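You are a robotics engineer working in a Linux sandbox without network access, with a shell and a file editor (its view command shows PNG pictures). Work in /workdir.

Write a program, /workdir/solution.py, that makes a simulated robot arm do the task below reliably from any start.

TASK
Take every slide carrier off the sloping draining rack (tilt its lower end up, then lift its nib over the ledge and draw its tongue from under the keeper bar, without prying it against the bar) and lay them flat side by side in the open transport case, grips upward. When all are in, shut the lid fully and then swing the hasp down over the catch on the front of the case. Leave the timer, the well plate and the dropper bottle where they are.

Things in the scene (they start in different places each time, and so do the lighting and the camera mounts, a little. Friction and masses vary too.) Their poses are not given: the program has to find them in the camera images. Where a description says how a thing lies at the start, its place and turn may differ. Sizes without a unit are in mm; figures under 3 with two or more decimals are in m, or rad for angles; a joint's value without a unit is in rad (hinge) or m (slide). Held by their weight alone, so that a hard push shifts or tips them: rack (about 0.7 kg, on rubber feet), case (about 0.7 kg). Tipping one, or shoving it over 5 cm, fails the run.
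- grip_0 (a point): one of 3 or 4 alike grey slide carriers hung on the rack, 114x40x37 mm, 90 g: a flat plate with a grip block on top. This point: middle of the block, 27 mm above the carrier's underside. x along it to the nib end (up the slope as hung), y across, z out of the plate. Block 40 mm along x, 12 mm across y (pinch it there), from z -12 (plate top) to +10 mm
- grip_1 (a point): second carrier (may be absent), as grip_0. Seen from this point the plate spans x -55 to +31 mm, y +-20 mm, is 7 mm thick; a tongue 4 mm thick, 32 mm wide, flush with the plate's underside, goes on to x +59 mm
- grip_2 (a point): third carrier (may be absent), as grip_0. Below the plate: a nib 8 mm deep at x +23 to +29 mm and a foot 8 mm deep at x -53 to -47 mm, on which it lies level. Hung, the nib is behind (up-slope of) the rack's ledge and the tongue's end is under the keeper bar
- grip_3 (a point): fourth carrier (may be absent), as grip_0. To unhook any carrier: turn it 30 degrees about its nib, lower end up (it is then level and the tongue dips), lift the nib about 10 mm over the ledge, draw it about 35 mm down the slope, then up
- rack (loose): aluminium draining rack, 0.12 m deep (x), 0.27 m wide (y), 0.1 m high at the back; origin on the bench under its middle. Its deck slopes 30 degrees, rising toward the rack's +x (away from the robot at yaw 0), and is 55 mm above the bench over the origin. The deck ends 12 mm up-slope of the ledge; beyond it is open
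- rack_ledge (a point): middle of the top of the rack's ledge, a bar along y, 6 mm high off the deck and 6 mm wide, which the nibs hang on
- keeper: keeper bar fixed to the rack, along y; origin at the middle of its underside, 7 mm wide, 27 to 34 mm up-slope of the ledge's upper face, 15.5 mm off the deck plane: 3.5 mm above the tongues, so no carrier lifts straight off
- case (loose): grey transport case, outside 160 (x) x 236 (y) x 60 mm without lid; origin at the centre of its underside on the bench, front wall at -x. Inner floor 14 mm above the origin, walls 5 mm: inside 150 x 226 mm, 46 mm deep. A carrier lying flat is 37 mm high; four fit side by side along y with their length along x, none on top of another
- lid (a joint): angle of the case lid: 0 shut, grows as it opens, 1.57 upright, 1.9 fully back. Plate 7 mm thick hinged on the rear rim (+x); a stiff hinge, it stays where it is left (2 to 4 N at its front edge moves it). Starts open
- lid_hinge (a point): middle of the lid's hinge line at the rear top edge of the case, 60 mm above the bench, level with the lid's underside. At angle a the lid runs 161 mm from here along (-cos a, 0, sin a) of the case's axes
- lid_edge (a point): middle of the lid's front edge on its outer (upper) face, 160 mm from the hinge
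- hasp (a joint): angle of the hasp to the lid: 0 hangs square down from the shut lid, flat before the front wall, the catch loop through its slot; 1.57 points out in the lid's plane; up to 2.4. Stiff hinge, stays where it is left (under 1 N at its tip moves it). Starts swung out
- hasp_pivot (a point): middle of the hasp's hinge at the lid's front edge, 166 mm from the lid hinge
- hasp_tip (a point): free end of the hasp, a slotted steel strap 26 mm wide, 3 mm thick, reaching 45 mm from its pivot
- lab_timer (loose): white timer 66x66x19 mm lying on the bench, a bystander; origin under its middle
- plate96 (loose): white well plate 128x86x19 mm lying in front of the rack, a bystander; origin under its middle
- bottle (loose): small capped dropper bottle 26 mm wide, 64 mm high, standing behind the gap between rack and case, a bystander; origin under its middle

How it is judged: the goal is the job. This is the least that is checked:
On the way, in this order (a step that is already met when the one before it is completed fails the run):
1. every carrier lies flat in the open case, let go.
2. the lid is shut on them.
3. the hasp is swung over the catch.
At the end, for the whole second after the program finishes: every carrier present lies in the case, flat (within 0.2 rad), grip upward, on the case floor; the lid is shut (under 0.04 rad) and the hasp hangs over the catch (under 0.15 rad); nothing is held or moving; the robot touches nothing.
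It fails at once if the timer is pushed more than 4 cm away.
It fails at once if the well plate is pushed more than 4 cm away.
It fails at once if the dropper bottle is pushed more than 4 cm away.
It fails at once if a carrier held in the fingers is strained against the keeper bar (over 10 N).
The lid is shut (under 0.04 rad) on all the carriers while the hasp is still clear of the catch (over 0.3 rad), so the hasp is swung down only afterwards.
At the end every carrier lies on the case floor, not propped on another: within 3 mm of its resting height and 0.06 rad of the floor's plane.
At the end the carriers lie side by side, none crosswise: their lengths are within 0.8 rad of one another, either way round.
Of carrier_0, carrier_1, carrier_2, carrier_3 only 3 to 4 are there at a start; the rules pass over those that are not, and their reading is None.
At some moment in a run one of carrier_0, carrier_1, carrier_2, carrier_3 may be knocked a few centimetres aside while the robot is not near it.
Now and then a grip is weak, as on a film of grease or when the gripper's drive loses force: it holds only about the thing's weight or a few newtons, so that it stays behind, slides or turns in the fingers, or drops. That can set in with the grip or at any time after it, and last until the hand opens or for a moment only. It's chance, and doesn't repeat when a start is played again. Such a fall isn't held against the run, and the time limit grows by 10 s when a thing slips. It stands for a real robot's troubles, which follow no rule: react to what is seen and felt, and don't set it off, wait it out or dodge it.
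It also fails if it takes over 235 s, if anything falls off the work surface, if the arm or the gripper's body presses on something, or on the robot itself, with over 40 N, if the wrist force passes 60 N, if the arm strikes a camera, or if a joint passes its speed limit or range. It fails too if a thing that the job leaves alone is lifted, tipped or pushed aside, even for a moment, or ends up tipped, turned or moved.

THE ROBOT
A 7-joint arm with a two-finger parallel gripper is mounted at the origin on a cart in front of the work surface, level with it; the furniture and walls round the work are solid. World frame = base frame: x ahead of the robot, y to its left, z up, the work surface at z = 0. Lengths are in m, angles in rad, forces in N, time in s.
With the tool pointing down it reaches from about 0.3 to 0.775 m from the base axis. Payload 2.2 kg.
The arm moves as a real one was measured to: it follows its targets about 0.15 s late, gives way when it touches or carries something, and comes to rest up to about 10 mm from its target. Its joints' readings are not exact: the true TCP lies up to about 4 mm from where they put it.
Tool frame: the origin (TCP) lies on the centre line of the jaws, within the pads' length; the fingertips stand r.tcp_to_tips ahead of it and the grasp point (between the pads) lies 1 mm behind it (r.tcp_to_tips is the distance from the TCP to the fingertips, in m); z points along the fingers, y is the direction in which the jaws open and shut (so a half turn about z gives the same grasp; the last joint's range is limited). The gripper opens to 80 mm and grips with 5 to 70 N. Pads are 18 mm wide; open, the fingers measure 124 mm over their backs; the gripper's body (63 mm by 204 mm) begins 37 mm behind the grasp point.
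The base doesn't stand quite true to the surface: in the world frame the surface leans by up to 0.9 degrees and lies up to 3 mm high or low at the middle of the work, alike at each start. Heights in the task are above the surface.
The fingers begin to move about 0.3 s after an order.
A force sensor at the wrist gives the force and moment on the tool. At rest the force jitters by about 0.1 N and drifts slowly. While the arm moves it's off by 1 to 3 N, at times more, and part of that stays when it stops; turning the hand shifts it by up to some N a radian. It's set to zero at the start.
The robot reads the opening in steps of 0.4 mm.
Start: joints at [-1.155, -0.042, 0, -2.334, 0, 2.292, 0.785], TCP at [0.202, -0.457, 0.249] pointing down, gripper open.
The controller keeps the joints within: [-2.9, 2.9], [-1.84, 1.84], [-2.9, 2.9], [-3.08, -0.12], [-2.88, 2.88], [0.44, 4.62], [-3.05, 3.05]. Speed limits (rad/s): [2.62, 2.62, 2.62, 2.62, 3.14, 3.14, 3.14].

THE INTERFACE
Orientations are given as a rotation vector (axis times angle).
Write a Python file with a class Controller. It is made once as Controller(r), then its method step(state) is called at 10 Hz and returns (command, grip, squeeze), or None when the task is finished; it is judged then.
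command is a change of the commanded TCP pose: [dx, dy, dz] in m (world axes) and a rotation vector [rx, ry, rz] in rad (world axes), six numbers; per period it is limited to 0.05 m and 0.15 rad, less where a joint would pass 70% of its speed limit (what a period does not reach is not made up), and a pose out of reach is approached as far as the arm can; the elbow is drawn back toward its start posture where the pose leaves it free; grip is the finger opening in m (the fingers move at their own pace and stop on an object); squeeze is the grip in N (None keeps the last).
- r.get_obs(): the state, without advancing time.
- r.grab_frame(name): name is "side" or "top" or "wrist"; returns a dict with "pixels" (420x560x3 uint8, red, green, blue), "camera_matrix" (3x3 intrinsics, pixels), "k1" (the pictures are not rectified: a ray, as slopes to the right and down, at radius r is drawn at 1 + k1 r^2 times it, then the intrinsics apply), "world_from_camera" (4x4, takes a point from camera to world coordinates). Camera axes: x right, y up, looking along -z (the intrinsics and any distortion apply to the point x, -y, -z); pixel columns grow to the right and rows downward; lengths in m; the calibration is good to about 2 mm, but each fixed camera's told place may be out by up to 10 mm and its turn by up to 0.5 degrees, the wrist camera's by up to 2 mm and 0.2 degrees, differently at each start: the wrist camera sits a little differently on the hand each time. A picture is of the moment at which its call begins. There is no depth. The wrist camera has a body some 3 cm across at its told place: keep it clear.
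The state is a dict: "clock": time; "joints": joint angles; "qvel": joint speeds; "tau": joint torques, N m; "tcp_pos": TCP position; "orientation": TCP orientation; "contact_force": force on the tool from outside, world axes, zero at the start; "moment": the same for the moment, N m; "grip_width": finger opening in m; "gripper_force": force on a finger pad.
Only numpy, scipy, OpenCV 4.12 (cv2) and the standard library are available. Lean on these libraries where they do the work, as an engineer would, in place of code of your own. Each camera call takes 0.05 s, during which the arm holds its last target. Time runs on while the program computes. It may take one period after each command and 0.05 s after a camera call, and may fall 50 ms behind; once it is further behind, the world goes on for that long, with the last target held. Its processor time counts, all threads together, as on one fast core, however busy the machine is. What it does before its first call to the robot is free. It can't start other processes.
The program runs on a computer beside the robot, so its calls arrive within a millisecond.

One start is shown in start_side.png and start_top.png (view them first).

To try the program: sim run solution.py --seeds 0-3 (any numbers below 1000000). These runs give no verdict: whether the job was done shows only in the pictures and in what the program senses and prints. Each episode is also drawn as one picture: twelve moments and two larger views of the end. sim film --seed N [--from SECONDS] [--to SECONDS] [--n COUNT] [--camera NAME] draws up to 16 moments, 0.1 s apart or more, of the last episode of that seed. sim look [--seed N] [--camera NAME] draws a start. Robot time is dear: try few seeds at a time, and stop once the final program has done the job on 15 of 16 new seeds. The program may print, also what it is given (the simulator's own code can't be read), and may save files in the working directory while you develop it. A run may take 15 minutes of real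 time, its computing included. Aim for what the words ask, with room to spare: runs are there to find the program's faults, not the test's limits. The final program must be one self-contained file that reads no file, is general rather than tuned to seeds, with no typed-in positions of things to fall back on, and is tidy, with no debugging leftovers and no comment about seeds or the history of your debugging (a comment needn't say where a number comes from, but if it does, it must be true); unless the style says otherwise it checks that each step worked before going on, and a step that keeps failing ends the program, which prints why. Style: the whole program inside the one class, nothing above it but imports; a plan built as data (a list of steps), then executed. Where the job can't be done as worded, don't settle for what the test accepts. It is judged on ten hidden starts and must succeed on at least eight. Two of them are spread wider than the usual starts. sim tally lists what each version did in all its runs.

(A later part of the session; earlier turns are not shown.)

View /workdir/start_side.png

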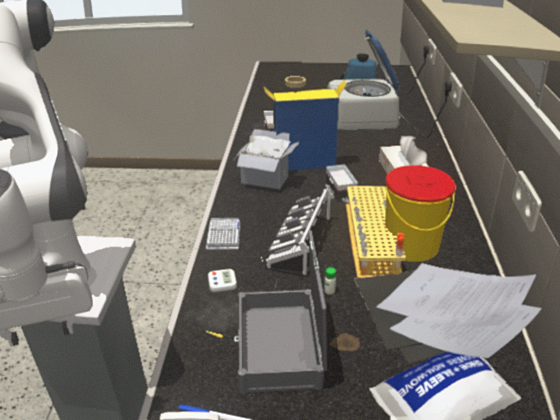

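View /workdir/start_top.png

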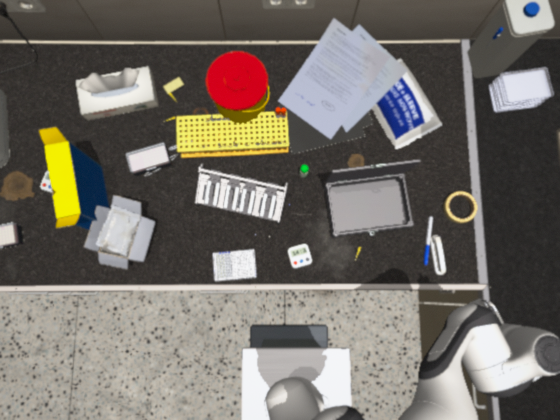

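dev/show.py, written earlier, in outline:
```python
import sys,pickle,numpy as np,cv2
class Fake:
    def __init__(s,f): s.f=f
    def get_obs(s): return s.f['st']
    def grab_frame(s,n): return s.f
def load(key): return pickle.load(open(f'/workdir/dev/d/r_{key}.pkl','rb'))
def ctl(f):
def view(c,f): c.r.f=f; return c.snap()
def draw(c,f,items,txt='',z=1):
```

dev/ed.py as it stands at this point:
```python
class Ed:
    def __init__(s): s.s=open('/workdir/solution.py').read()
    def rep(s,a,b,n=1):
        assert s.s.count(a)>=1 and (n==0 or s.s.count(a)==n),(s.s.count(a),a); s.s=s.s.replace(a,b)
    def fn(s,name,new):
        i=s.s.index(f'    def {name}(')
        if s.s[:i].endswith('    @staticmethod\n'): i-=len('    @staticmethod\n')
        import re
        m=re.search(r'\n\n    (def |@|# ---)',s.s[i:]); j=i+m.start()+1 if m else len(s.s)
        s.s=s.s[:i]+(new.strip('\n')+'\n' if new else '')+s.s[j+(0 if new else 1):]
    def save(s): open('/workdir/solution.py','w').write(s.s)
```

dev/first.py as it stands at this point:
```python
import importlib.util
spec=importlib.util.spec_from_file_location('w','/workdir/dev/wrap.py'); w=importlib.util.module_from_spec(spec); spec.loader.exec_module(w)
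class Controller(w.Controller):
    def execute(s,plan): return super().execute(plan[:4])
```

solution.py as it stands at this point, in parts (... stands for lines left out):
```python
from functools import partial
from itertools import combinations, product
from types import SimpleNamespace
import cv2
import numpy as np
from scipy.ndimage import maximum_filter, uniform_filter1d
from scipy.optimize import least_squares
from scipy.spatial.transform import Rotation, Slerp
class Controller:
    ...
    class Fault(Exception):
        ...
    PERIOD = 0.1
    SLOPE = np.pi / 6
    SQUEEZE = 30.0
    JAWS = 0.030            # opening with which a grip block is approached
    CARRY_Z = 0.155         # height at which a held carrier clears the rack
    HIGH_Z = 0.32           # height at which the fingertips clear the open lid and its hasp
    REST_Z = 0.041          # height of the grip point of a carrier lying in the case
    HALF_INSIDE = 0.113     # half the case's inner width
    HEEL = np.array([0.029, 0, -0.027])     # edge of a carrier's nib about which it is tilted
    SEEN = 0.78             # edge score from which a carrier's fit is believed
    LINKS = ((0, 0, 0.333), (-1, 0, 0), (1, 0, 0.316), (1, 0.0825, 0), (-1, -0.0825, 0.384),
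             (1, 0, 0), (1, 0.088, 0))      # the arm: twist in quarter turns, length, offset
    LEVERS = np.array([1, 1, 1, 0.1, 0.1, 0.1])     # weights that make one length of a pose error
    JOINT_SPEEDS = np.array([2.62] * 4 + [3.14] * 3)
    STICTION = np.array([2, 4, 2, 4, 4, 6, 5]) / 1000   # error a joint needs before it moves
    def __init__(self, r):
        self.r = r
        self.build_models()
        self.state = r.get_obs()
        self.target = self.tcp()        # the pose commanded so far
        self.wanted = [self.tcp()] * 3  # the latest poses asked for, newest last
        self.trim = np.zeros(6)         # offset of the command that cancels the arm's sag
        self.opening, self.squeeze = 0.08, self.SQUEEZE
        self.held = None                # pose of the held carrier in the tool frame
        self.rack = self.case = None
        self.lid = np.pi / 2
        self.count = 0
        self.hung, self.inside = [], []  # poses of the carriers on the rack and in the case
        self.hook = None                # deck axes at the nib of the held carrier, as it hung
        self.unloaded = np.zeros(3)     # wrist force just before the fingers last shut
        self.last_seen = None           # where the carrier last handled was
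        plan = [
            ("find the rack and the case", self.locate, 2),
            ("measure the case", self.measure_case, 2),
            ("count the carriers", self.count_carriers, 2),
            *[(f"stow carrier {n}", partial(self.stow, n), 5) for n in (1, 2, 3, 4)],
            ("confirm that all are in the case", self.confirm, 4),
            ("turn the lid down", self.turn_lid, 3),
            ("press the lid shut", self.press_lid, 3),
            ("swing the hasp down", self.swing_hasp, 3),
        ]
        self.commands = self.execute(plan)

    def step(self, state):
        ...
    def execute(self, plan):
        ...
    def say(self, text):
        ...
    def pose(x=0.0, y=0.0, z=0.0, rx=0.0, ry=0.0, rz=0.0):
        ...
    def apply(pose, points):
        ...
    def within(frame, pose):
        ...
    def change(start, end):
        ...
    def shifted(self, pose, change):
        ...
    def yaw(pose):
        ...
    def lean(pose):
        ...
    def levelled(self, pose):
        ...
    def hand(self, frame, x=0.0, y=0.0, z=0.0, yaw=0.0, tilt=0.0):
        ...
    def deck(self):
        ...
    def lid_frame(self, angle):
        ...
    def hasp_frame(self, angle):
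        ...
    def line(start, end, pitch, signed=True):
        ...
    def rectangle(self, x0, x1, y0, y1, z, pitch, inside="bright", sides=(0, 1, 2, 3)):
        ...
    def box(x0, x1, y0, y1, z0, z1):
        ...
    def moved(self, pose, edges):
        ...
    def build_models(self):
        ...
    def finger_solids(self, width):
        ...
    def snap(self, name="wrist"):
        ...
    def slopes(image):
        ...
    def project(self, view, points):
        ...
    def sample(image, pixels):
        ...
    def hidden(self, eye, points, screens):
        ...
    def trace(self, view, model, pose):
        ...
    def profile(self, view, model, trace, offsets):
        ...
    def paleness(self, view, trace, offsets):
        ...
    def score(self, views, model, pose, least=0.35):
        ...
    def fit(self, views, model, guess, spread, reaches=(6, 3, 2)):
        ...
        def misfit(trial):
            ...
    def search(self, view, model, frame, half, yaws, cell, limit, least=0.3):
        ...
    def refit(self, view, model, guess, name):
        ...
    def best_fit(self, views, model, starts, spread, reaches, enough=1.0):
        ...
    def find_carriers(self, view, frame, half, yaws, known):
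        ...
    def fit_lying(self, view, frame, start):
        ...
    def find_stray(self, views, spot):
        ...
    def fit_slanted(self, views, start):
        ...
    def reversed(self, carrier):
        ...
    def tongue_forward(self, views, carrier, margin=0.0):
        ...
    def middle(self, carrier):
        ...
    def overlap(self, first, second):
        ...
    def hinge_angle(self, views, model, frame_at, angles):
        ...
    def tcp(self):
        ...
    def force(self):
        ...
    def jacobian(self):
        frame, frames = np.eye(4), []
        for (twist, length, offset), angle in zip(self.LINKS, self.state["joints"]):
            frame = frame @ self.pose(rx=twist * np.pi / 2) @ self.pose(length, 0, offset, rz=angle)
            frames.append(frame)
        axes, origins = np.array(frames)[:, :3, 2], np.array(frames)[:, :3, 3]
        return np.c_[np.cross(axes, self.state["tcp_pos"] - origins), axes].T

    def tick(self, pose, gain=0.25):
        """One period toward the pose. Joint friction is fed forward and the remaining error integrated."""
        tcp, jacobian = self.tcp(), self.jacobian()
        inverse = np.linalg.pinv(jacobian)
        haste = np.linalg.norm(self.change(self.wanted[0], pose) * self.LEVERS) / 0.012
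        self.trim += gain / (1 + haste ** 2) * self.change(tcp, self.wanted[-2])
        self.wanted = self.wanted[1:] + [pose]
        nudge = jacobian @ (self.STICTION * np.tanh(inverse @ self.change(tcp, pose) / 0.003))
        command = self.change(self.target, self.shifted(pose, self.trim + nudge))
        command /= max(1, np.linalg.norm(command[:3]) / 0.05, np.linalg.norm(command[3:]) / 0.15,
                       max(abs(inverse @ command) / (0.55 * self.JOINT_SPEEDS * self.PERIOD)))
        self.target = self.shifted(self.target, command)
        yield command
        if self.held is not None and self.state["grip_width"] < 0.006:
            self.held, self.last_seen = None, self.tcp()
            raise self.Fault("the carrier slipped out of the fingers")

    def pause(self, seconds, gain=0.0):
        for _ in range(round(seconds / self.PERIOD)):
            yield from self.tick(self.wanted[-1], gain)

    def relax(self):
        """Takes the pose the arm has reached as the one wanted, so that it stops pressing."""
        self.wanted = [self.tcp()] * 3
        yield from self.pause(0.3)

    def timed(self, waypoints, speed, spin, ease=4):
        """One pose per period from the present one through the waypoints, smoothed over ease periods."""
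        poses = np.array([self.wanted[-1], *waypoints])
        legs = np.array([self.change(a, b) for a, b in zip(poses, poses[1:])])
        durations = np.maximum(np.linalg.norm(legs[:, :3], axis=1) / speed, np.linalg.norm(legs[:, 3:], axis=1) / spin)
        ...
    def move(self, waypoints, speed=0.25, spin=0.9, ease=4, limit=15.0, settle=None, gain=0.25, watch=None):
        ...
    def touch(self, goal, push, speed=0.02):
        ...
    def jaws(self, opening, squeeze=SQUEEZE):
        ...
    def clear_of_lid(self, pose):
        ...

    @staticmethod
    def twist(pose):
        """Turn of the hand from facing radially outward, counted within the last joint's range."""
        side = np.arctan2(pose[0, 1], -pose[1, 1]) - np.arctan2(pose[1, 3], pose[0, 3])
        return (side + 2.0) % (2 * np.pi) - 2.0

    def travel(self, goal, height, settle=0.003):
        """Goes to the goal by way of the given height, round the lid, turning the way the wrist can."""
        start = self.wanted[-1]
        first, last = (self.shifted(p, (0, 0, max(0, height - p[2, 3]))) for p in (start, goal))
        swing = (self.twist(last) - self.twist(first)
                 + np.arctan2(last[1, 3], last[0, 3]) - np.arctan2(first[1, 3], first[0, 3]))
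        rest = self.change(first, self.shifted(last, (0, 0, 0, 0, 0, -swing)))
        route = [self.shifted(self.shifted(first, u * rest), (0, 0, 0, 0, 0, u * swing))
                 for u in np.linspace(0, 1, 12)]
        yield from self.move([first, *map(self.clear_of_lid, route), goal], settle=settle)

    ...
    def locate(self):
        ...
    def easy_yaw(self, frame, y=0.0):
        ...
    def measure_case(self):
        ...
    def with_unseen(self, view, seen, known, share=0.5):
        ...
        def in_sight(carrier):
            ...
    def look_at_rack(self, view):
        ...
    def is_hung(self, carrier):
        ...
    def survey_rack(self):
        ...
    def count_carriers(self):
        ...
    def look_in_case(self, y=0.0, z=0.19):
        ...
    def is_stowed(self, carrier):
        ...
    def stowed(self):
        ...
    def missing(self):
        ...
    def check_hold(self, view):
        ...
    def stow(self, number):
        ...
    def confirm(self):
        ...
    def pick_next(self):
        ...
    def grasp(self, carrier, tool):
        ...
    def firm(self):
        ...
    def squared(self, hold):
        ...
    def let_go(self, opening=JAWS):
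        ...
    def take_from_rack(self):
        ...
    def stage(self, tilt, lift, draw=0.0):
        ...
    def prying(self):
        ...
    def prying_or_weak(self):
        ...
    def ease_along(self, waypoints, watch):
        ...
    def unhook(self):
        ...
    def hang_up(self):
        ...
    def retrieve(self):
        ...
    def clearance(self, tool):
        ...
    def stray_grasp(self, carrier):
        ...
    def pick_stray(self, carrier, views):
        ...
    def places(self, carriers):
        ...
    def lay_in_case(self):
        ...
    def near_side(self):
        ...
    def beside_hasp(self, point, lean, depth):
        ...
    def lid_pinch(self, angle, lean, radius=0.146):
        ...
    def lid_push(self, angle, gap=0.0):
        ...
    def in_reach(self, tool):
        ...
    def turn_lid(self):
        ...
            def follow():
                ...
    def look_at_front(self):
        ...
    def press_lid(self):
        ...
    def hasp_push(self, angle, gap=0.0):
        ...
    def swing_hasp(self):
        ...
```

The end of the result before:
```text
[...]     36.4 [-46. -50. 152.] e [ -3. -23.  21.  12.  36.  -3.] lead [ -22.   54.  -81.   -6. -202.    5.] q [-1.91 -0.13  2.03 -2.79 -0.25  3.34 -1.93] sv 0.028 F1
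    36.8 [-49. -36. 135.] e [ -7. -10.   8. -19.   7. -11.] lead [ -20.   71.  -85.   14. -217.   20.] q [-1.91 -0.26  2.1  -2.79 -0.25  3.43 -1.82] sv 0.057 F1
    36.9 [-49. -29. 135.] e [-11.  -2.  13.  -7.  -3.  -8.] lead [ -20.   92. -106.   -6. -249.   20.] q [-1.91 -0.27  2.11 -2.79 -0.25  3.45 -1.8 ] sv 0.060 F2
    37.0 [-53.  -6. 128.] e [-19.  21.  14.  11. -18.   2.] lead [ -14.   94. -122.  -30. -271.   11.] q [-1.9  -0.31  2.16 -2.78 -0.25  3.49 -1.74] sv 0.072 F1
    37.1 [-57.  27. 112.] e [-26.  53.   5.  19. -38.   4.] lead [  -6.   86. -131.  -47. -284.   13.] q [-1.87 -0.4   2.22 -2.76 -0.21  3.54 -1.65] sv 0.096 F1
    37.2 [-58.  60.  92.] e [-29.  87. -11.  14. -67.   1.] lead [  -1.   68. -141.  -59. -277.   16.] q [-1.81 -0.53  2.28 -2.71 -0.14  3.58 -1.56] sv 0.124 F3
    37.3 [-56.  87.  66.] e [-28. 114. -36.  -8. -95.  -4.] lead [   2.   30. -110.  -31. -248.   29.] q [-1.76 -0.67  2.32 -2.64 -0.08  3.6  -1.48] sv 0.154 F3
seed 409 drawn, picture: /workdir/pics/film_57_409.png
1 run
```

```bash
cd /workdir/dev; cat > kin.py <<'E'
from show import *
from scipy.spatial.transform import Rotation as R
C=solution.Controller; P=C.pose
Q0=np.array([-1.155,-0.042,0,-2.334,0,2.292,0.785])
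def chain(q):
    T=np.eye(4); F=[]
    for (t,l,o),a in zip(C.LINKS,q): T=T@P(rx=t*np.pi/2)@P(l,0,o,rz=a); F.append(T)
    return np.array(F)
fr,log,_,_=load('4139'); st=log[50][0]
TOOL=np.linalg.inv(chain(st['joints'])[-1])@P(*st['tcp_pos'],*st['orientation'])
def fk(q):
    F=chain(q); T=F[-1]@TOOL; a,o=F[:,:3,2],F[:,:3,3]
    return T,np.c_[np.cross(a,T[:3,3]-o),a].T
if __name__=='__main__':
    print(TOOL)
    A=[];B=[];Qs=[]
    for key in '4139 5741 4685 8126 7725'.split():
        log=load(key)[1]
        for a,b in zip(log,log[3:]):
            qa,qb=np.array(a[0]['joints']),np.array(b[0]['joints']); Ta,J=fk((qa+qb)/2)
            if np.linalg.norm(C.change(fk(qa)[0],fk(qb)[0])*C.LEVERS)<.002:
                n=np.linalg.svd(J)[2][-1]; A.append(n*((qa+qb)/2-Q0)); B.append(n@(qb-qa)/(b[0]['clock']-a[0]['clock']))
    A=np.array(A);B=np.array(B); w=np.linalg.lstsq(A,B,rcond=None)[0]; print(len(A),w,B.std(),(B-A@w).std())
    s=A.sum(1); k=s@B/(s@s); print(k,(B-k*s).std())
    for lo in np.arange(0,3.5,.5):
        m=(abs(s)>lo)&(abs(s)<lo+.5)
        if m.any(): print(lo,m.sum(),np.median(B[m]*np.sign(s[m])))
    for key in '4139 5741 4685 8126 7725 5572 3886 9054 6443 5522 4171 929 8076 5092 4542'.split():
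        fr,log,_,_=load(key); sv=[np.linalg.svd(fk(l[0]['joints'])[1])[1][-1] for l in log]; i=np.argmin(sv)
        print(key,fr[-1]['know']['rack'][:2,3],fr[-1]['know']['case'][:2,3],f'{sv[i]:.3f} t{log[i][0]["clock"]:.0f}',np.round(log[i][0]['joints'],2),'trim max',np.abs([l[2] for l in log]).max(0))
E
python3 kin.py
```

```text
[[ 0.707  0.707  0.     0.   ]
 [-0.707  0.707  0.     0.   ]
 [-0.    -0.     1.     0.211]
 [ 0.     0.     0.     1.   ]]
1798 [ 0.001 -0.3   -0.605 -0.578 -0.578 -0.555  0.005] 0.09361662645684803 0.021353593144379852
0.02135772951284787 0.09474447587869252
0.0 113 -0.017163082413709965
0.5 290 0.0018581979535828856
1.0 567 0.11367228745467488
1.5 793 -0.0050017777244527216
2.0 35 -0.024620440903882417
4139 [0.561 0.176] [ 0.568 -0.234] 0.024 t11 [ 0.71  0.33 -0.72 -2.42 -1.3   3.32 -0.96] trim max [0.02  0.011 0.021 0.05  0.099 0.062]
5741 [0.564 0.178] [ 0.469 -0.239] 0.032 t10 [ 0.46  0.28 -0.45 -2.36 -1.63  3.2  -0.62] trim max [0.017 0.013 0.019 0.029 0.092 0.066]
4685 [0.503 0.231] [ 0.441 -0.186] 0.020 t84 [-0.59 -0.03  0.77 -2.71 -0.79  3.12 -1.56] trim max [0.034 0.08  0.066 0.11  0.248 0.069]
8126 [0.555 0.23 ] [ 0.535 -0.245] 0.049 t37 [ 0.6   0.18 -0.41 -2.52 -0.8   3.19 -1.47] trim max [0.009 0.01  0.01  0.033 0.04  0.065]
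7725 [0.554 0.124] [ 0.524 -0.176] 0.025 t54 [ 1.56  0.07 -1.37 -2.46 -0.2   2.78 -1.85] trim max [0.02  0.015 0.029 0.091 0.101 0.073]
5572 [0.562 0.188] [ 0.452 -0.175] 0.028 t37 [ 0.81  0.33 -0.62 -2.4  -1.27  3.29 -0.96] trim max [0.008 0.02  0.023 0.045 0.039 0.069]
3886 [0.583 0.136] [ 0.58  -0.206] 0.046 t139 [-1.8   0.26  1.24 -2.66 -0.47  3.17  0.67] trim max [0.013 0.01  0.015 0.056 0.057 0.059]
9054 [0.524 0.174] [ 0.526 -0.24 ] 0.024 t38 [ 0.51  0.18 -0.48 -2.46 -1.72  3.23 -0.66] trim max [0.029 0.04  0.043 0.099 0.109 0.066]
6443 [0.505 0.201] [ 0.464 -0.239] 0.048 t11 [ 0.13  0.16 -0.05 -2.48 -1.75  3.12 -0.6 ] trim max [0.014 0.026 0.024 0.041 0.071 0.069]
5522 [0.523 0.19 ] [ 0.475 -0.234] 0.047 t11 [ 0.22  0.18 -0.17 -2.45 -1.71  3.13 -0.61] trim max [0.016 0.021 0.021 0.036 0.063 0.068]
4171 [0.559 0.193] [ 0.568 -0.197] 0.041 t117 [-1.64  0.24  1.06 -2.7  -0.56  3.26  0.77] trim max [0.007 0.009 0.024 0.044 0.044 0.062]
929 [0.542 0.151] [ 0.543 -0.211] 0.059 t35 [ 0.12  0.08 -0.08 -2.58 -1.03  3.07 -1.18] trim max [0.02  0.014 0.022 0.076 0.097 0.065]
8076 [0.53  0.168] [ 0.589 -0.232] 0.030 t37 [ 0.72  0.22 -0.53 -2.41 -1.77  3.2  -0.51] trim max [0.007 0.01  0.012 0.028 0.041 0.064]
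5092 [0.589 0.106] [ 0.51 -0.18] 0.029 t129 [-1.93  0.25  1.16 -2.8  -1.04  3.29  1.  ] trim max [0.008 0.008 0.033 0.045 0.049 0.07 ]
4542 [0.538 0.143] [ 0.579 -0.186] 0.052 t10 [ 0.11  0.17 -0.14 -2.46 -1.7   3.1  -0.57] trim max [0.027 0.02  0.031 0.1   0.102 0.059]
```

```bash
cd /workdir/dev; cat > ksim.py <<'E'
import sys,importlib.util
from kin import *
from types import SimpleNamespace as NS
from multiprocessing import Pool
LO=np.array([-2.9,-1.84,-2.9,-3.08,-2.88,.44,-3.05]); HI=np.array([2.9,1.84,2.9,-.12,2.88,4.62,3.05]); W=np.array([0,.5,1,1,1,1,0])
def make(path):
    spec=importlib.util.spec_from_file_location('s',path); m=importlib.util.module_from_spec(spec); spec.loader.exec_module(m)
    class K(m.Controller):
        stepname=''
        def say(s,t):
            if 'fail' in t or 'stopping' in t: s.faults.append(t)
            s.stepname=t
        def locate(s): s.rack,s.case,s.lid0=s.truth; s.left=[s.deck()@P(.001,y,.029) for y in (-.09,-.03,.03,.09)]; yield from s.pause(.1)
        def snap(s,n=''): return NS(tool=s.tcp(),screens=[])
        def refit(s,v,m,g,n): return g
        def fit(s,v,m,g,*a): return 1,g
        def score(s,*a): return 1
        def hinge_angle(s,v,m,*a): return (s.lid0 if m is s.lid_inner else 0),1
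        def check_hold(s,v): return True
        def with_unseen(s,v,seen,*a): return seen
        def find_carriers(s,v,f,half,y,known): return list(known or s.left) if half[1]>.15 else [s.case@P(*s.within(s.case,c)[:2,3],.041) for c in known]
        def touch(s,g,p,*a):
            yield from super().touch(g,p,*a); return p==8.0
    return K
def run(a):
    path,lay=a; K=make(path); q=Q0.copy(); qt=q.copy(); t=0; w=.08; qs=[q]
    def state(): 
        T=fk(q)[0]; return dict(clock=t,joints=q,tcp_pos=T[:3,3],orientation=R.from_matrix(T[:3,:3]).as_rotvec(),contact_force=np.zeros(3),grip_width=w,gripper_force=30)
    c=K(NS(get_obs=state,tcp_to_tips=.008)); c.faults=[]; c.truth=(P(*lay[:2],rz=lay[2]),P(*lay[3:5],rz=lay[5]),lay[6]); L=[]; path=[]
    while t<260:
        o=c.step(state())
        if o is None: break
        cmd,op,sq=o; w=max(op,.0117 if c.stowed()<4 else .007*(c.lid>.5))
        T,J=fk(qt); goal=c.shifted(T,np.array(cmd)); n=np.linalg.svd(J)[2][-1]; x=qt-.058*n*(n@(W*(qt-Q0)))
        for _ in range(3):
            T,J=fk(x); x=np.clip(x+J.T@np.linalg.solve(J@J.T+1e-4*np.eye(6),c.change(T,goal)),LO,HI)
        d=x-qt; qt=qt+d/max(1,max(abs(d)/(.07*C.JOINT_SPEEDS))); q=q+.55*(qs[-1]*.3+qt*.7-q); qs.append(qt); t+=.1
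        T,J=fk(q); path.append(c.wanted[-1][:3,3]); pp=np.array(path[-25:]+path[-1:]); a0,u=pp[:-1],np.diff(pp,axis=0)
        f=np.clip(((T[:3,3]-a0)*u).sum(1)/((u*u).sum(1)+1e-12),0,1)
        L.append((t,np.linalg.norm(a0+f[:,None]*u-T[:3,3],axis=1).min(),np.linalg.svd(J)[1][-1],np.linalg.norm(c.trim[:3]),min((q-LO).min(),(HI-q).min()),*q,*T[:3,3]))
    return t,np.array(L),c.faults
rng=np.random.default_rng(1)
LAY=[(rng.uniform(.46,.66),y,rng.uniform(-.33,.3),rng.uniform(.43,.64),min(rng.uniform(-.27,-.12),y-.29),rng.uniform(-.22,.22),rng.uniform(1.35,1.85)) for y in rng.uniform(.1,.29,48)]
if __name__=='__main__':
    with Pool() as p: out=p.map(run,[(sys.argv[1],l) for l in LAY])
    pickle.dump(out,open('d/ks.pkl','wb'))
    for k in np.argsort([-o[1][:,1].max() for o in out])[:int(sys.argv[2]) if sys.argv[2:] else 10]:
        t,L,f=out[k]; i=L[:,1].argmax(); j=L[:,2].argmin()
        print(k,np.round(LAY[k][:6],2),f'T{t:.0f} dev {L[i,1]*1e3:.0f}@{L[i,0]:.0f} sv {L[j,2]:.3f}@{L[j,0]:.0f} trim {L[:,3].max()*1e3:.0f} lim {L[:,4].min():.2f}',L[i,5:12].round(1),f[:1])
    print('mean T',np.mean([o[0] for o in out]),'max',max(o[0] for o in out),'dev pct',np.percentile([o[1][:,1].max()*1e3 for o in out],[50,75,90,100]),'faults',sum(bool(o[2]) for o in out))
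E
nproc; export OMP_NUM_THREADS=1 OPENBLAS_NUM_THREADS=1; time python3 ksim.py final_a.py 16
```

```text
4
45 [ 0.47  0.2  -0.3   0.47 -0.25  0.21] T197 dev 337@96 sv 0.018@34 trim 1273 lim 0.00 [-2.9 -0.5  2.9 -2.6 -1.   3.5 -2.1] ['stow carrier 3: try 1 failed: only 2 carriers lie well in the case']
27 [ 0.48  0.15  0.28  0.54 -0.15  0.01] T174 dev 148@77 sv 0.001@75 trim 190 lim 0.00 [ 0.5  0.6  0.3 -2.5  0.8  3.6 -2.9] []
17 [ 0.65  0.18 -0.08  0.49 -0.14 -0.17] T120 dev 71@119 sv 0.014@117 trim 217 lim 0.00 [-0.3  0.1  0.1 -2.1 -2.9  4.1  2.2] []
41 [ 0.59  0.26  0.27  0.5  -0.16 -0.19] T121 dev 70@120 sv 0.014@118 trim 211 lim 0.00 [-0.2  0.1 -0.1 -2.  -2.9  4.1  2.1] []
37 [ 0.49  0.2  -0.09  0.5  -0.14 -0.04] T120 dev 63@118 sv 0.026@116 trim 200 lim 0.00 [-0.5  0.1  0.2 -2.  -2.9  4.1  2.1] []
34 [ 0.55  0.22  0.1   0.46 -0.21 -0.21] T122 dev 62@120 sv 0.028@119 trim 203 lim 0.00 [-0.7  0.1  0.3 -2.1 -2.9  4.1  2.1] []
35 [ 0.5   0.27 -0.07  0.53 -0.14 -0.08] T121 dev 62@120 sv 0.015@118 trim 188 lim 0.00 [-0.2  0.2 -0.1 -1.9 -2.9  4.1  2. ] []
18 [ 0.5   0.14 -0.08  0.48 -0.15 -0.05] T121 dev 60@120 sv 0.030@28 trim 187 lim 0.00 [-0.6  0.1  0.3 -2.1 -2.9  4.1  2. ] []
29 [ 0.49  0.28 -0.01  0.46 -0.16 -0.1 ] T122 dev 51@121 sv 0.030@98 trim 165 lim 0.00 [-0.8  0.   0.4 -2.2 -2.9  4.   2. ] []
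24 [ 0.53  0.28  0.15  0.44 -0.2  -0.06] T124 dev 50@123 sv 0.020@121 trim 121 lim 0.00 [-1.2  0.   0.7 -2.2 -2.9  4.1  1.8] []
32 [ 0.48  0.22 -0.1   0.45 -0.18 -0.11] T122 dev 48@120 sv 0.021@29 trim 148 lim 0.00 [-0.9  0.   0.5 -2.2 -2.9  4.1  2. ] []
15 [ 0.6   0.19 -0.01  0.45 -0.2  -0.13] T121 dev 46@120 sv 0.035@118 trim 141 lim 0.00 [-1.  -0.   0.5 -2.2 -2.9  4.   1.9] []
21 [ 0.54  0.15 -0.01  0.43 -0.2   0.21] T163 dev 22@9 sv 0.037@33 trim 28 lim 0.00 [ 0.1  0.2 -0.1 -2.5 -1.5  3.2 -0.8] []
8 [ 0.48  0.2   0.07  0.51 -0.16  0.07] T121 dev 21@30 sv 0.027@29 trim 49 lim 0.10 [ 0.   0.2  0.3 -2.5 -1.9  3.  -0.2] []
36 [ 0.63  0.11 -0.29  0.45 -0.18  0.11] T122 dev 18@9 sv 0.018@30 trim 25 lim 0.02 [ 0.1  0.2 -0.1 -2.5 -1.2  3.  -0.9] []
44 [ 0.58  0.26 -0.17  0.51 -0.13  0.07] T120 dev 12@118 sv 0.023@118 trim 21 lim 0.09 [-1.9  0.3  1.2 -2.8 -1.2  3.3  1.2] []
mean T 125.1395833333305 max 197.29999999999308 dev pct [  8.631  27.683  62.471 336.876] faults 1

real	0m50.827s
user	3m4.468s
sys	0m0.260s
```

```bash
cd /workdir/dev; python3 - <<'E'
from ed import Ed
e=Ed()
e.fn('tick','''
    def tick(self, pose, gain=0.25):
        """Commands the pose. Joint friction is fed forward and the remaining error integrated.

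        That takes one period, or more near a singular posture, where the joints' speeds hold the
        command back. The path then waits and the integration rests, so that the arm does not lunge.
        """
        haste = np.linalg.norm(self.change(self.wanted[0], pose) * self.LEVERS) / 0.012
        if not self.held_back:
            self.trim += gain / (1 + haste ** 2) * self.change(self.tcp(), self.wanted[-2])
        for _ in range(10):
            self.wanted = self.wanted[1:] + [pose]
            jacobian = self.jacobian()
            inverse = np.linalg.pinv(jacobian)
            nudge = jacobian @ (self.STICTION * np.tanh(inverse @ self.change(self.tcp(), pose) / 0.003))
            due = self.change(self.target, self.shifted(pose, self.trim + nudge))
            excess = max(1, np.linalg.norm(due[:3]) / 0.05, np.linalg.norm(due[3:]) / 0.15,
                         max(abs(inverse @ due) / (0.55 * self.JOINT_SPEEDS * self.PERIOD)))
            self.target, self.held_back = self.shifted(self.target, due / excess), excess > 1
            yield due / excess
            if self.held is not None and self.state["grip_width"] < 0.006:
                self.held, self.last_seen = None, self.tcp()
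                raise self.Fault("the carrier slipped out of the fingers")
            if np.linalg.norm(due * self.LEVERS) * (1 - 1 / excess) < 0.005:
                break
''')
e.rep('''        self.opening, self.squeeze = 0.08,''','''        self.held_back = False          # whether the last command had to be cut short
        self.opening, self.squeeze = 0.08,''')
e.save()
E
cp ../solution.py v_aw.py; python3 - <<'E'
from ed import Ed
e=Ed()
e.rep('''    def travel(self, goal, height, settle=0.003):
        """Goes to the goal by way of the given height, round the lid, turning the way the wrist can."""
        start = self.wanted[-1]
        first, last = (self.shifted(p, (0, 0, max(0, height - p[2, 3]))) for p in (start, goal))
''','''    def upright(self, pose, most=0.15):
        """The tool pose, swung about the TCP until its fingers are at most so far from pointing down."""
        axis = np.cross(pose[:3, 2], (0, 0, -1))
        surplus = max(0, np.pi - self.lean(pose) - most)
        return self.shifted(pose, (0, 0, 0, *axis * surplus / (np.linalg.norm(axis) + 1e-9)))

    def travel(self, goal, height, settle=0.003):
        """Goes to the goal by way of the given height, round the lid, turning the way the wrist can.

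        Long ways are gone with the hand upright, since tilting it outward straightens the wrist.
        """
        first, last = (self.shifted(p, (0, 0, max(0, height - p[2, 3]))) for p in (self.wanted[-1], goal))
        if np.linalg.norm(self.change(first, last) * self.LEVERS) > 0.08:
            first, last = self.upright(first), self.upright(last)
''')
e.save()
E
export OMP_NUM_THREADS=1 OPENBLAS_NUM_THREADS=1; python3 ksim.py v_aw.py 12;  python3 ksim.py ../solution.py 14
```

```text
45 [ 0.47  0.2  -0.3   0.47 -0.25  0.21] T260 dev 422@238 sv 0.001@62 trim 691 lim 0.00 [-0.5  1.8  2.9 -0.5  1.8  4.6 -3. ] ['stow carrier 2: try 1 failed: the carrier met something 250 mm above the floor']
27 [ 0.48  0.15  0.28  0.54 -0.15  0.01] T178 dev 75@21 sv 0.024@74 trim 280 lim 0.00 [ 1.7  1.8 -1.3 -2.7  2.7  1.2 -3. ] []
17 [ 0.65  0.18 -0.08  0.49 -0.14 -0.17] T121 dev 56@120 sv 0.014@117 trim 212 lim 0.00 [-0.3  0.1  0.  -2.1 -2.9  4.   2.3] []
41 [ 0.59  0.26  0.27  0.5  -0.16 -0.19] T121 dev 54@120 sv 0.013@118 trim 205 lim 0.00 [-0.2  0.1 -0.1 -2.1 -2.9  4.   2.3] []
34 [ 0.55  0.22  0.1   0.46 -0.21 -0.21] T123 dev 52@121 sv 0.028@119 trim 197 lim 0.00 [-0.7  0.1  0.2 -2.1 -2.9  4.   2.1] []
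37 [ 0.49  0.2  -0.09  0.5  -0.14 -0.04] T121 dev 50@120 sv 0.026@117 trim 190 lim 0.00 [-0.4  0.1  0.1 -2.1 -2.9  4.   2.1] []
18 [ 0.5   0.14 -0.08  0.48 -0.15 -0.05] T122 dev 50@121 sv 0.029@28 trim 180 lim 0.00 [-0.6  0.1  0.3 -2.1 -2.9  4.1  2.1] []
35 [ 0.5   0.27 -0.07  0.53 -0.14 -0.08] T122 dev 46@121 sv 0.015@118 trim 175 lim 0.00 [-0.2  0.2 -0.1 -2.  -2.9  4.   2.1] []
29 [ 0.49  0.28 -0.01  0.46 -0.16 -0.1 ] T123 dev 43@122 sv 0.030@99 trim 158 lim 0.00 [-0.8  0.   0.4 -2.2 -2.9  4.   2.1] []
32 [ 0.48  0.22 -0.1   0.45 -0.18 -0.11] T122 dev 40@121 sv 0.021@29 trim 142 lim 0.00 [-0.9 -0.   0.5 -2.2 -2.9  4.   2. ] []
24 [ 0.53  0.28  0.15  0.44 -0.2  -0.06] T125 dev 38@124 sv 0.022@121 trim 111 lim 0.00 [-1.2  0.   0.7 -2.2 -2.9  4.   1.8] []
15 [ 0.6   0.19 -0.01  0.45 -0.2  -0.13] T122 dev 38@120 sv 0.035@118 trim 135 lim 0.00 [-1.  -0.   0.5 -2.2 -2.9  4.   1.9] []
mean T 126.89166666666377 max 260.09999999999064 dev pct [  7.85   26.693  50.49  422.227] faults 1
45 [ 0.47  0.2  -0.3   0.47 -0.25  0.21] T260 dev 295@129 sv 0.001@214 trim 533 lim 0.00 [-0.4  1.8  2.1 -0.5  1.7  4.6 -3. ] ['stow carrier 4: try 1 failed: the carrier met something 51 mm above the floor']
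27 [ 0.48  0.15  0.28  0.54 -0.15  0.01] T175 dev 29@42 sv 0.019@9 trim 77 lim 0.00 [ 2.   1.7 -1.3 -2.6  2.5  1.8 -3. ] []
29 [ 0.49  0.28 -0.01  0.46 -0.16 -0.1 ] T123 dev 21@120 sv 0.020@120 trim 36 lim 0.12 [-1.5  0.2  0.8 -2.9 -0.9  3.3  1. ] []
32 [ 0.48  0.22 -0.1   0.45 -0.18 -0.11] T122 dev 21@120 sv 0.023@119 trim 33 lim 0.09 [-2.5  0.6  1.8 -2.9 -1.   2.7  1. ] []
15 [ 0.6   0.19 -0.01  0.45 -0.2  -0.13] T122 dev 18@119 sv 0.025@119 trim 32 lim 0.06 [-1.8  0.2  1.  -2.9 -0.8  3.3  0.9] []
34 [ 0.55  0.22  0.1   0.46 -0.21 -0.21] T123 dev 17@120 sv 0.022@31 trim 39 lim 0.13 [-1.6  0.2  0.8 -2.9 -0.7  3.3  0.9] []
41 [ 0.59  0.26  0.27  0.5  -0.16 -0.19] T122 dev 16@120 sv 0.018@119 trim 47 lim 0.20 [-2.3  0.7  1.9 -2.7 -0.9  2.4  0.5] []
18 [ 0.5   0.14 -0.08  0.48 -0.15 -0.05] T122 dev 16@119 sv 0.025@119 trim 25 lim 0.16 [-2.4  0.5  1.8 -2.8 -0.9  2.7  1. ] []
17 [ 0.65  0.18 -0.08  0.49 -0.14 -0.17] T122 dev 15@120 sv 0.013@118 trim 45 lim 0.16 [-2.3  0.8  1.9 -2.7 -0.9  2.3  0.6] []
37 [ 0.49  0.2  -0.09  0.5  -0.14 -0.04] T121 dev 14@118 sv 0.027@118 trim 30 lim 0.17 [-2.3  0.4  1.8 -2.8 -0.8  2.8  0.9] []
35 [ 0.5   0.27 -0.07  0.53 -0.14 -0.08] T122 dev 11@120 sv 0.025@119 trim 35 lim 0.24 [-2.3  0.6  1.9 -2.7 -0.7  2.5  0.5] []
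24 [ 0.53  0.28  0.15  0.44 -0.2  -0.06] T125 dev 11@122 sv 0.031@122 trim 20 lim 0.03 [-1.9  0.2  1.1 -2.9 -0.6  3.3  0.6] []
30 [ 0.47  0.2  -0.22  0.47 -0.19 -0.02] T123 dev 9@120 sv 0.034@121 trim 17 lim 0.07 [-1.8  0.2  1.  -2.9 -0.5  3.3  0.6] []
16 [ 0.56  0.13  0.16  0.49 -0.16  0.01] T119 dev 8@116 sv 0.034@116 trim 20 lim 0.06 [-1.6  0.2  1.  -2.9 -0.5  3.3  0.6] []
mean T 126.71666666666376 max 260.09999999999064 dev pct [  6.853   9.266  17.488 294.754] faults 1
```

```bash
cd /workdir/dev; cat > kshow.py <<'E'
import pickle,sys,numpy as np
np.set_printoptions(precision=2,suppress=True,linewidth=200)
L=pickle.load(open('d/ks.pkl','rb'))[int(sys.argv[1])][1]
for l in L[(L[:,0]>float(sys.argv[2]))&(L[:,0]<float(sys.argv[3]))][::int(sys.argv[4])]: print(f'{l[0]:.1f} dev {l[1]*1e3:.0f} sv {l[2]:.3f}',l[5:12],l[12:]*1e3//1)
E
python3 kshow.py 27 6 30 5; echo; python3 kshow.py 45 26 62 8
```

```text
6.1 dev 1 sv 0.213 [-0.3  -0.09  0.1  -2.26  0.06  2.33 -2.64] [ 525. -103.  311.]
6.6 dev 2 sv 0.215 [-0.19 -0.15  0.18 -2.42  0.07  2.42 -2.54] [501.   1. 278.]
7.1 dev 2 sv 0.198 [-0.05 -0.13  0.28 -2.5   0.06  2.52 -2.4 ] [473. 110. 240.]
7.6 dev 0 sv 0.187 [ 0.04 -0.09  0.3  -2.51  0.03  2.58 -2.31] [460. 164. 223.]
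8.1 dev 2 sv 0.188 [ 0.02 -0.04  0.19 -2.6   0.05  2.71 -2.47] [457.  97. 180.]
8.6 dev 6 sv 0.063 [-0.08  0.05  0.29 -2.7   0.57  3.08 -2.89] [459.  58. 144.]
9.1 dev 7 sv 0.019 [-0.62  0.19  0.93 -2.59  1.36  3.29 -3.04] [463.  53. 139.]
9.6 dev 2 sv 0.069 [-0.93  0.31  1.22 -2.68  1.06  3.44 -3.03] [458.  53. 136.]
10.1 dev 1 sv 0.064 [-0.93  0.29  1.14 -2.77  0.59  3.48 -3.05] [456.  54. 133.]
10.6 dev 3 sv 0.072 [-0.81  0.29  0.99 -2.77  0.43  3.5  -2.99] [462.  55. 127.]
11.1 dev 2 sv 0.109 [-0.59  0.37  0.75 -2.71  0.38  3.55 -2.96] [475.  58. 103.]
11.6 dev 1 sv 0.118 [-0.5   0.38  0.65 -2.71  0.29  3.55 -2.88] [477.  59.  97.]
12.1 dev 0 sv 0.133 [-0.41  0.41  0.55 -2.68  0.23  3.57 -2.82] [483.  61.  86.]
12.6 dev 1 sv 0.137 [-0.36  0.41  0.48 -2.68  0.17  3.57 -2.76] [485.  62.  82.]
13.1 dev 0 sv 0.137 [-0.32  0.41  0.43 -2.68  0.11  3.56 -2.71] [485.  62.  82.]
13.6 dev 0 sv 0.138 [-0.28  0.4   0.39 -2.68  0.07  3.56 -2.67] [485.  62.  82.]
14.1 dev 1 sv 0.136 [-0.23  0.38  0.34 -2.68  0.06  3.54 -2.64] [486.  62.  84.]
14.6 dev 1 sv 0.121 [-0.01  0.33  0.18 -2.66  0.2   3.44 -2.67] [487.  62.  88.]
15.1 dev 1 sv 0.077 [ 0.47  0.29 -0.24 -2.61  0.36  3.23 -2.72] [488.  63.  93.]
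15.6 dev 1 sv 0.093 [ 0.76  0.29 -0.55 -2.55  0.23  3.   -2.59] [490.  64.  99.]
16.1 dev 0 sv 0.127 [ 0.78  0.3  -0.59 -2.46  0.11  2.78 -2.5 ] [493.  64. 103.]
16.6 dev 0 sv 0.163 [ 0.65  0.29 -0.49 -2.39  0.13  2.63 -2.56] [495.  64. 105.]
17.1 dev 0 sv 0.180 [ 0.53  0.28 -0.38 -2.38  0.19  2.61 -2.64] [494.  64. 105.]
17.6 dev 0 sv 0.186 [ 0.47  0.27 -0.32 -2.39  0.19  2.64 -2.63] [495.  64. 105.]
18.1 dev 0 sv 0.194 [ 0.43  0.26 -0.28 -2.4   0.15  2.64 -2.61] [495.  65. 107.]
18.6 dev 0 sv 0.199 [ 0.39  0.25 -0.24 -2.41  0.13  2.65 -2.6 ] [493.  64. 108.]
19.1 dev 0 sv 0.198 [ 0.35  0.22 -0.22 -2.46  0.1   2.67 -2.58] [479.  60. 108.]
19.6 dev 0 sv 0.196 [ 0.32  0.19 -0.19 -2.51  0.08  2.7  -2.57] [463.  55. 106.]
20.1 dev 2 sv 0.202 [ 0.3   0.12 -0.18 -2.54  0.04  2.65 -2.54] [454.  53. 124.]
20.6 dev 1 sv 0.209 [ 0.27  0.06 -0.17 -2.53  0.03  2.59 -2.55] [457.  46. 148.]
21.1 dev 3 sv 0.203 [ 0.13  0.11 -0.22 -2.45  0.13  2.57 -2.75] [485. -40. 154.]
21.6 dev 2 sv 0.206 [-0.06  0.24 -0.24 -2.26  0.28  2.5  -2.96] [ 518. -155.  154.]
22.1 dev 0 sv 0.200 [-0.22  0.34 -0.21 -2.1   0.34  2.44 -3.05] [ 538. -231.  154.]
22.6 dev 1 sv 0.207 [-0.25  0.32 -0.17 -2.16  0.32  2.59 -3.03] [ 539. -237.  153.]
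23.1 dev 1 sv 0.203 [-0.18  0.4  -0.22 -2.17  0.13  2.67 -2.85] [ 538. -236.  117.]
23.6 dev 2 sv 0.199 [-0.19  0.44 -0.21 -2.11  0.07  2.58 -2.8 ] [ 538. -235.  106.]
24.1 dev 1 sv 0.198 [-0.25  0.46 -0.16 -2.08  0.09  2.52 -2.83] [ 537. -235.  101.]
24.6 dev 1 sv 0.199 [-0.29  0.51 -0.12 -2.07  0.09  2.56 -2.84] [ 537. -235.   76.]
25.1 dev 0 sv 0.199 [-0.32  0.53 -0.09 -2.07  0.09  2.59 -2.84] [ 538. -235.   67.]
25.6 dev 0 sv 0.199 [-0.33  0.55 -0.08 -2.06  0.08  2.61 -2.83] [ 538. -236.   59.]
26.1 dev 1 sv 0.199 [-0.35  0.57 -0.06 -2.06  0.07  2.63 -2.83] [ 538. -236.   49.]
26.6 dev 1 sv 0.199 [-0.36  0.59 -0.05 -2.05  0.06  2.64 -2.82] [ 538. -236.   40.]
27.1 dev 0 sv 0.198 [-0.37  0.6  -0.04 -2.05  0.05  2.65 -2.81] [ 538. -236.   33.]
27.6 dev 0 sv 0.198 [-0.37  0.6  -0.04 -2.05  0.04  2.65 -2.81] [ 538. -236.   33.]
28.1 dev 1 sv 0.199 [-0.38  0.59 -0.03 -2.06  0.03  2.64 -2.8 ] [ 537. -235.   38.]
28.6 dev 1 sv 0.200 [-0.38  0.55 -0.03 -2.07  0.03  2.61 -2.8 ] [ 537. -235.   58.]
29.1 dev 1 sv 0.200 [-0.38  0.46 -0.03 -2.08  0.02  2.53 -2.79] [ 537. -235.   99.]
29.6 dev 3 sv 0.206 [-0.38  0.26  0.04 -2.16  0.12  2.45 -2.81] [ 540. -186.  174.]

26.0 dev 0 sv 0.200 [-0.72  0.53  0.12 -2.07 -0.12  2.59 -3.05] [ 485. -330.   68.]
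26.8 dev 0 sv 0.199 [-0.73  0.53  0.13 -2.07 -0.13  2.59 -3.05] [ 485. -330.   67.]
27.6 dev 1 sv 0.199 [-0.72  0.56  0.12 -2.07 -0.12  2.62 -3.05] [ 485. -331.   55.]
28.4 dev 0 sv 0.199 [-0.71  0.59  0.1  -2.06 -0.12  2.64 -3.05] [ 485. -331.   40.]
29.2 dev 0 sv 0.199 [-0.7   0.61  0.1  -2.05 -0.12  2.65 -3.05] [ 484. -330.   33.]
30.0 dev 1 sv 0.199 [-0.7   0.58  0.09 -2.06 -0.11  2.64 -3.05] [ 484. -330.   42.]
30.8 dev 1 sv 0.200 [-0.71  0.49  0.11 -2.08 -0.1   2.56 -3.05] [ 484. -330.   83.]
31.6 dev 2 sv 0.211 [-0.73  0.15  0.17 -2.3   0.15  2.47 -2.98] [ 456. -273.  182.]
32.4 dev 1 sv 0.210 [-0.68  0.05  0.16 -2.45  0.2   2.62 -2.98] [ 445. -246.  189.]
33.2 dev 1 sv 0.157 [-0.47 -0.11  0.32 -2.71  0.19  2.77 -2.53] [432. -75. 175.]
34.0 dev 1 sv 0.086 [-0.27 -0.06  0.56 -2.7  -0.1   2.82 -1.71] [425. 122. 158.]
34.8 dev 7 sv 0.037 [-0.02  0.11  0.23 -2.6  -1.4   3.14 -0.45] [426. 185. 142.]
35.6 dev 1 sv 0.100 [ 0.1   0.09  0.25 -2.58 -1.73  2.85 -0.06] [421. 181. 133.]
36.4 dev 1 sv 0.108 [ 0.17  0.11  0.2  -2.57 -1.49  2.79 -0.28] [426. 180. 126.]
37.2 dev 0 sv 0.112 [ 0.21  0.22  0.13 -2.5  -1.61  2.81 -0.19] [441. 175.  98.]
38.0 dev 0 sv 0.113 [ 0.24  0.28  0.09 -2.46 -1.69  2.82 -0.12] [449. 172.  83.]
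38.8 dev 0 sv 0.112 [ 0.26  0.28  0.06 -2.46 -1.69  2.83 -0.12] [450. 172.  82.]
39.6 dev 0 sv 0.111 [ 0.27  0.28  0.05 -2.46 -1.68  2.83 -0.13] [450. 172.  83.]
40.4 dev 1 sv 0.114 [ 0.27  0.26  0.06 -2.48 -1.31  2.82 -0.48] [450. 172.  89.]
41.2 dev 0 sv 0.153 [ 0.21  0.24  0.14 -2.46 -0.7   2.72 -1.05] [455. 170.  98.]
42.0 dev 0 sv 0.208 [ 0.15  0.26  0.21 -2.39 -0.29  2.58 -1.45] [459. 169. 104.]
42.8 dev 1 sv 0.206 [ 0.13  0.24  0.21 -2.42 -0.09  2.64 -1.64] [460. 168. 105.]
43.6 dev 0 sv 0.211 [ 0.18  0.23  0.17 -2.43 -0.08  2.66 -1.65] [460. 169. 107.]
44.4 dev 1 sv 0.214 [ 0.22  0.22  0.14 -2.45 -0.06  2.67 -1.65] [453. 171. 109.]
45.2 dev 0 sv 0.211 [ 0.27  0.18  0.12 -2.52 -0.05  2.7  -1.63] [428. 179. 106.]
46.0 dev 1 sv 0.219 [ 0.3   0.07  0.11 -2.54 -0.01  2.6  -1.64] [419. 181. 141.]
46.8 dev 2 sv 0.216 [ 0.18 -0.03 -0.04 -2.64  0.03  2.65 -2.01] [432.  58. 155.]
47.6 dev 3 sv 0.166 [-0.06  0.01 -0.25 -2.6   0.18  2.67 -2.67] [ 430. -135.  154.]
48.4 dev 1 sv 0.205 [-0.33  0.22 -0.25 -2.3   0.34  2.55 -3.05] [ 456. -286.  154.]
49.2 dev 0 sv 0.202 [-0.39  0.23 -0.17 -2.34  0.24  2.69 -3.05] [ 459. -290.  147.]
50.0 dev 0 sv 0.206 [-0.35  0.35 -0.18 -2.28 -0.01  2.72 -3.05] [ 475. -286.  108.]
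50.8 dev 0 sv 0.210 [-0.47  0.37 -0.06 -2.2   0.01  2.55 -3.05] [ 475. -286.  108.]
51.6 dev 0 sv 0.211 [-0.56  0.38  0.02 -2.2  -0.01  2.58 -3.05] [ 475. -286.  104.]
52.4 dev 1 sv 0.211 [-0.58  0.45  0.04 -2.19 -0.03  2.65 -3.05] [ 476. -286.   70.]
53.2 dev 0 sv 0.210 [-0.6   0.46  0.05 -2.19 -0.05  2.65 -3.05] [ 475. -286.   68.]
54.0 dev 0 sv 0.210 [-0.61  0.46  0.06 -2.19 -0.06  2.65 -3.05] [ 475. -286.   67.]
54.8 dev 1 sv 0.210 [-0.61  0.49  0.06 -2.19 -0.06  2.68 -3.05] [ 476. -286.   55.]
55.6 dev 0 sv 0.210 [-0.6   0.53  0.05 -2.18 -0.06  2.71 -3.05] [ 476. -286.   40.]
56.4 dev 0 sv 0.209 [-0.59  0.54  0.05 -2.18 -0.06  2.72 -3.05] [ 475. -286.   33.]
57.2 dev 1 sv 0.210 [-0.59  0.52  0.04 -2.18 -0.06  2.7  -3.05] [ 474. -285.   42.]
58.0 dev 1 sv 0.211 [-0.6   0.42  0.06 -2.2  -0.05  2.62 -3.05] [ 474. -285.   84.]
58.8 dev 2 sv 0.214 [-0.63  0.14  0.08 -2.28  0.16  2.37 -2.97] [ 451. -259.  185.]
59.6 dev 1 sv 0.215 [-0.63  0.06  0.1  -2.43  0.29  2.62 -3.05] [ 446. -256.  190.]
60.4 dev 1 sv 0.194 [-0.52 -0.06  0.15 -2.64  0.18  2.75 -2.8 ] [ 431. -171.  183.]
61.2 dev 1 sv 0.114 [-0.34 -0.09  0.39 -2.72  0.01  2.84 -2.13] [442.  15. 169.]
```

```bash
cd /workdir; cat > dev/probe7.py <<'E'
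import importlib.util, numpy as np
spec=importlib.util.spec_from_file_location('w','/workdir/dev/wrap.py'); w=importlib.util.module_from_spec(spec); spec.loader.exec_module(w)
class Controller(w.Controller):
    def execute(s,plan):
        s.lid=0; az=np.arctan2(-.34,.40)
        H=lambda m,z=.2: s.hand(np.eye(4),.40,-.34,z,az+m)
        yield from s.travel(H(.5),.2)
        for m in (.7,.8,.9,1.0,.5):
            yield from s.move([H(m)],spin=.5,settle=.0015)
            for k in range(2):
                print(m,f"{s.state['clock']:.1f}",(s.change(H(m),s.tcp())*1e3).round(),'trim',(s.trim*1e3).round(),np.round(s.state['joints'],2))
                yield from s.pause(1,.15)
E
sim run dev/probe7.py --seeds 409
```

```text
seed 409: stopped at 23.10 s: the program stopped with an error, or used up its computing time (23.1 s)
  peaks (forces smoothed over 0.04 s; joint_speed as a share of its limit): {'wrist_N': 0.4, 'joint_speed': 0.44}
  printed:
    Traceback (most recent call last):
      File "/workdir/dev/wrap.py", line 43, in step
        if o is None or (st['clock']>230 and not s.saved): s.saved=1; print('key',s.save())
                                                                                  ~~~~~~^^
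      File "/workdir/dev/wrap.py", line 35, in save
        key=int(abs(s.r.frames[0]['world_from_camera'][0,3])*1e7)%10000
                    ~~~~~~~~~~^^^
    IndexError: list index out of range
    0.7 6.9 [-1. -1. -0.  1.  0. 10.] trim [  3.  -4.  -1. -18. -11.   0.] [-1.05  0.12  0.34 -2.29 -0.06  2.4  -3.03]
    0.7 7.9 [-0. -0. -0.  1. -0.  1.] trim [  4.  -4.  -1. -20. -11.  -3.] [-1.05  0.12  0.34 -2.29 -0.06  2.4  -3.02]
    0.8 11.0 [ 1. -1. -0. -2. -7.  9.] trim [ 1. -2. -0. -3.  1.  3.] [-1.55  0.17  0.85 -2.29 -0.18  2.4  -3.04]
    0.8 12.0 [ 0. -0. -1.  1. -3.  1.] trim [ 0. -1.  0. -2.  9. -3.] [-1.55  0.17  0.85 -2.29 -0.18  2.39 -3.03]
    0.9 14.0 [-1. -1. -1.  1. -1.  3.] trim [ 0. -2.  1. 11.  2. 27.] [-1.81  0.25  1.11 -2.28 -0.32  2.37 -3.03]
    0.9 15.0 [ 0. -0. -0.  4. -0.  9.] trim [ 0. -2.  1.  6.  3. 15.] [-1.82  0.26  1.13 -2.28 -0.33  2.36 -3.03]
    1.0 16.8 [-0. -0. -1. -7. -2. -8.] trim [ 0. -2.  1. 11. -5. 15.] [-1.93  0.33  1.24 -2.27 -0.45  2.34 -3.03]
    1.0 17.8 [ 0.  0. -0.  5. -3.  5.] trim [-0. -2.  2.  5. -0. 12.] [-1.95  0.36  1.26 -2.27 -0.47  2.32 -3.03]
    0.5 21.1 [-1. -1. -0. -3.  3. -8.] trim [ -1.  -0.   4. -24. -18.   8.] [-1.49  0.16  0.79 -2.29 -0.17  2.39 -2.73]
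    0.5 22.1 [ 0. -0.  1. -4.  2.  1.] trim [ -1.   0.   4. -20. -21.   8.] [-1.3   0.13  0.6  -2.29 -0.11  2.39 -2.78]
seed 409 drawn, picture: /workdir/pics/film_58_409.png
1 run
```

```bash
cd /workdir/dev; python3 - <<'E'
s=open('ksim.py').read()
s=s.replace("""T,J=fk(x); x=np.clip(x+J.T@np.linalg.solve(J@J.T+1e-4*np.eye(6),c.change(T,goal)),LO,HI)""",
"""x=np.clip(x,LO,HI); T,J=fk(x); er=c.change(T,goal); d=J.T@np.linalg.solve(J@J.T+1e-4*np.eye(6),er); bad=(x+d<LO)|(x+d>HI)
            if bad.any():
                d0=np.where(bad,np.clip(x+d,LO,HI)-x,0); J2=J*~bad; d=d0+J2.T@np.linalg.solve(J2@J2.T+1e-4*np.eye(6),er-J@d0)
            x=np.clip(x+d,LO,HI)""")
s=s.replace("for y in rng.uniform(.1,.29,48)]","for y in rng.uniform(.1,.29,48)]\nLAY+=[(rng.uniform(.44,.53),y,rng.uniform(-.38,.35),rng.uniform(.41,.66),min(rng.uniform(-.29,-.10),y-.29),rng.uniform(-.28,.28),rng.uniform(1.35,1.85)) for y in rng.uniform(.08,.3,48)]")
open('ksim.py','w').write(s)
E
export OMP_NUM_THREADS=1 OPENBLAS_NUM_THREADS=1; python3 ksim.py ../solution.py 16
```

```text
71 [ 0.45  0.09 -0.07  0.54 -0.21  0.05] T124 dev 70@36 sv 0.013@30 trim 91 lim 0.00 [-2.9 -0.2  2.9 -2.8 -0.3  3.1 -2. ] []
29 [ 0.49  0.28 -0.01  0.46 -0.16 -0.1 ] T123 dev 21@120 sv 0.020@120 trim 36 lim 0.12 [-1.5  0.2  0.8 -2.9 -0.9  3.3  1. ] []
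32 [ 0.48  0.22 -0.1   0.45 -0.18 -0.11] T122 dev 21@120 sv 0.023@119 trim 33 lim 0.09 [-2.5  0.6  1.8 -2.9 -1.   2.7  1. ] []
68 [ 0.45  0.16 -0.15  0.47 -0.15 -0.08] T121 dev 19@119 sv 0.020@118 trim 31 lim 0.14 [-2.4  0.5  1.8 -2.8 -0.9  2.8  1. ] []
15 [ 0.6   0.19 -0.01  0.45 -0.2  -0.13] T122 dev 18@119 sv 0.025@119 trim 32 lim 0.06 [-1.8  0.2  1.  -2.9 -0.8  3.3  0.9] []
59 [ 0.45  0.2   0.29  0.45 -0.15 -0.1 ] T125 dev 18@120 sv 0.004@121 trim 29 lim 0.04 [-1.3  0.1  0.6 -2.9 -1.1  3.4  1.3] []
34 [ 0.55  0.22  0.1   0.46 -0.21 -0.21] T123 dev 17@120 sv 0.022@31 trim 39 lim 0.13 [-1.6  0.2  0.8 -2.9 -0.7  3.3  0.9] []
41 [ 0.59  0.26  0.27  0.5  -0.16 -0.19] T122 dev 16@120 sv 0.018@119 trim 47 lim 0.20 [-2.3  0.7  1.9 -2.7 -0.9  2.4  0.5] []
18 [ 0.5   0.14 -0.08  0.48 -0.15 -0.05] T122 dev 16@119 sv 0.025@119 trim 25 lim 0.16 [-2.4  0.5  1.8 -2.8 -0.9  2.7  1. ] []
73 [ 0.47  0.09  0.31  0.65 -0.2  -0.26] T127 dev 15@30 sv 0.014@30 trim 36 lim 0.00 [ 0.   0.1 -0.2 -2.6 -1.4  3.2 -1.3] []
17 [ 0.65  0.18 -0.08  0.49 -0.14 -0.17] T122 dev 15@120 sv 0.013@118 trim 45 lim 0.16 [-2.3  0.8  1.9 -2.7 -0.9  2.3  0.6] []
37 [ 0.49  0.2  -0.09  0.5  -0.14 -0.04] T121 dev 14@118 sv 0.027@118 trim 30 lim 0.17 [-2.3  0.4  1.8 -2.8 -0.8  2.8  0.9] []
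76 [ 0.46  0.28  0.22  0.49 -0.17 -0.08] T125 dev 13@122 sv 0.026@122 trim 25 lim 0.11 [-2.4  0.4  1.8 -2.8 -0.8  2.8  0.9] []
54 [ 0.5   0.12 -0.06  0.51 -0.17 -0.11] T121 dev 13@119 sv 0.027@118 trim 26 lim 0.25 [-2.3  0.6  1.8 -2.6 -0.7  2.4  0.4] []
48 [ 0.46  0.24 -0.03  0.51 -0.17 -0.14] T123 dev 13@121 sv 0.026@120 trim 34 lim 0.20 [-2.3  0.6  1.9 -2.7 -0.8  2.4  0.4] []
35 [ 0.5   0.27 -0.07  0.53 -0.14 -0.08] T122 dev 11@120 sv 0.025@119 trim 35 lim 0.24 [-2.3  0.6  1.9 -2.7 -0.7  2.5  0.5] []
mean T 123.2114583333306 max 128.99999999999696 dev pct [ 6.782  9.023 14.82  69.637] faults 0
```

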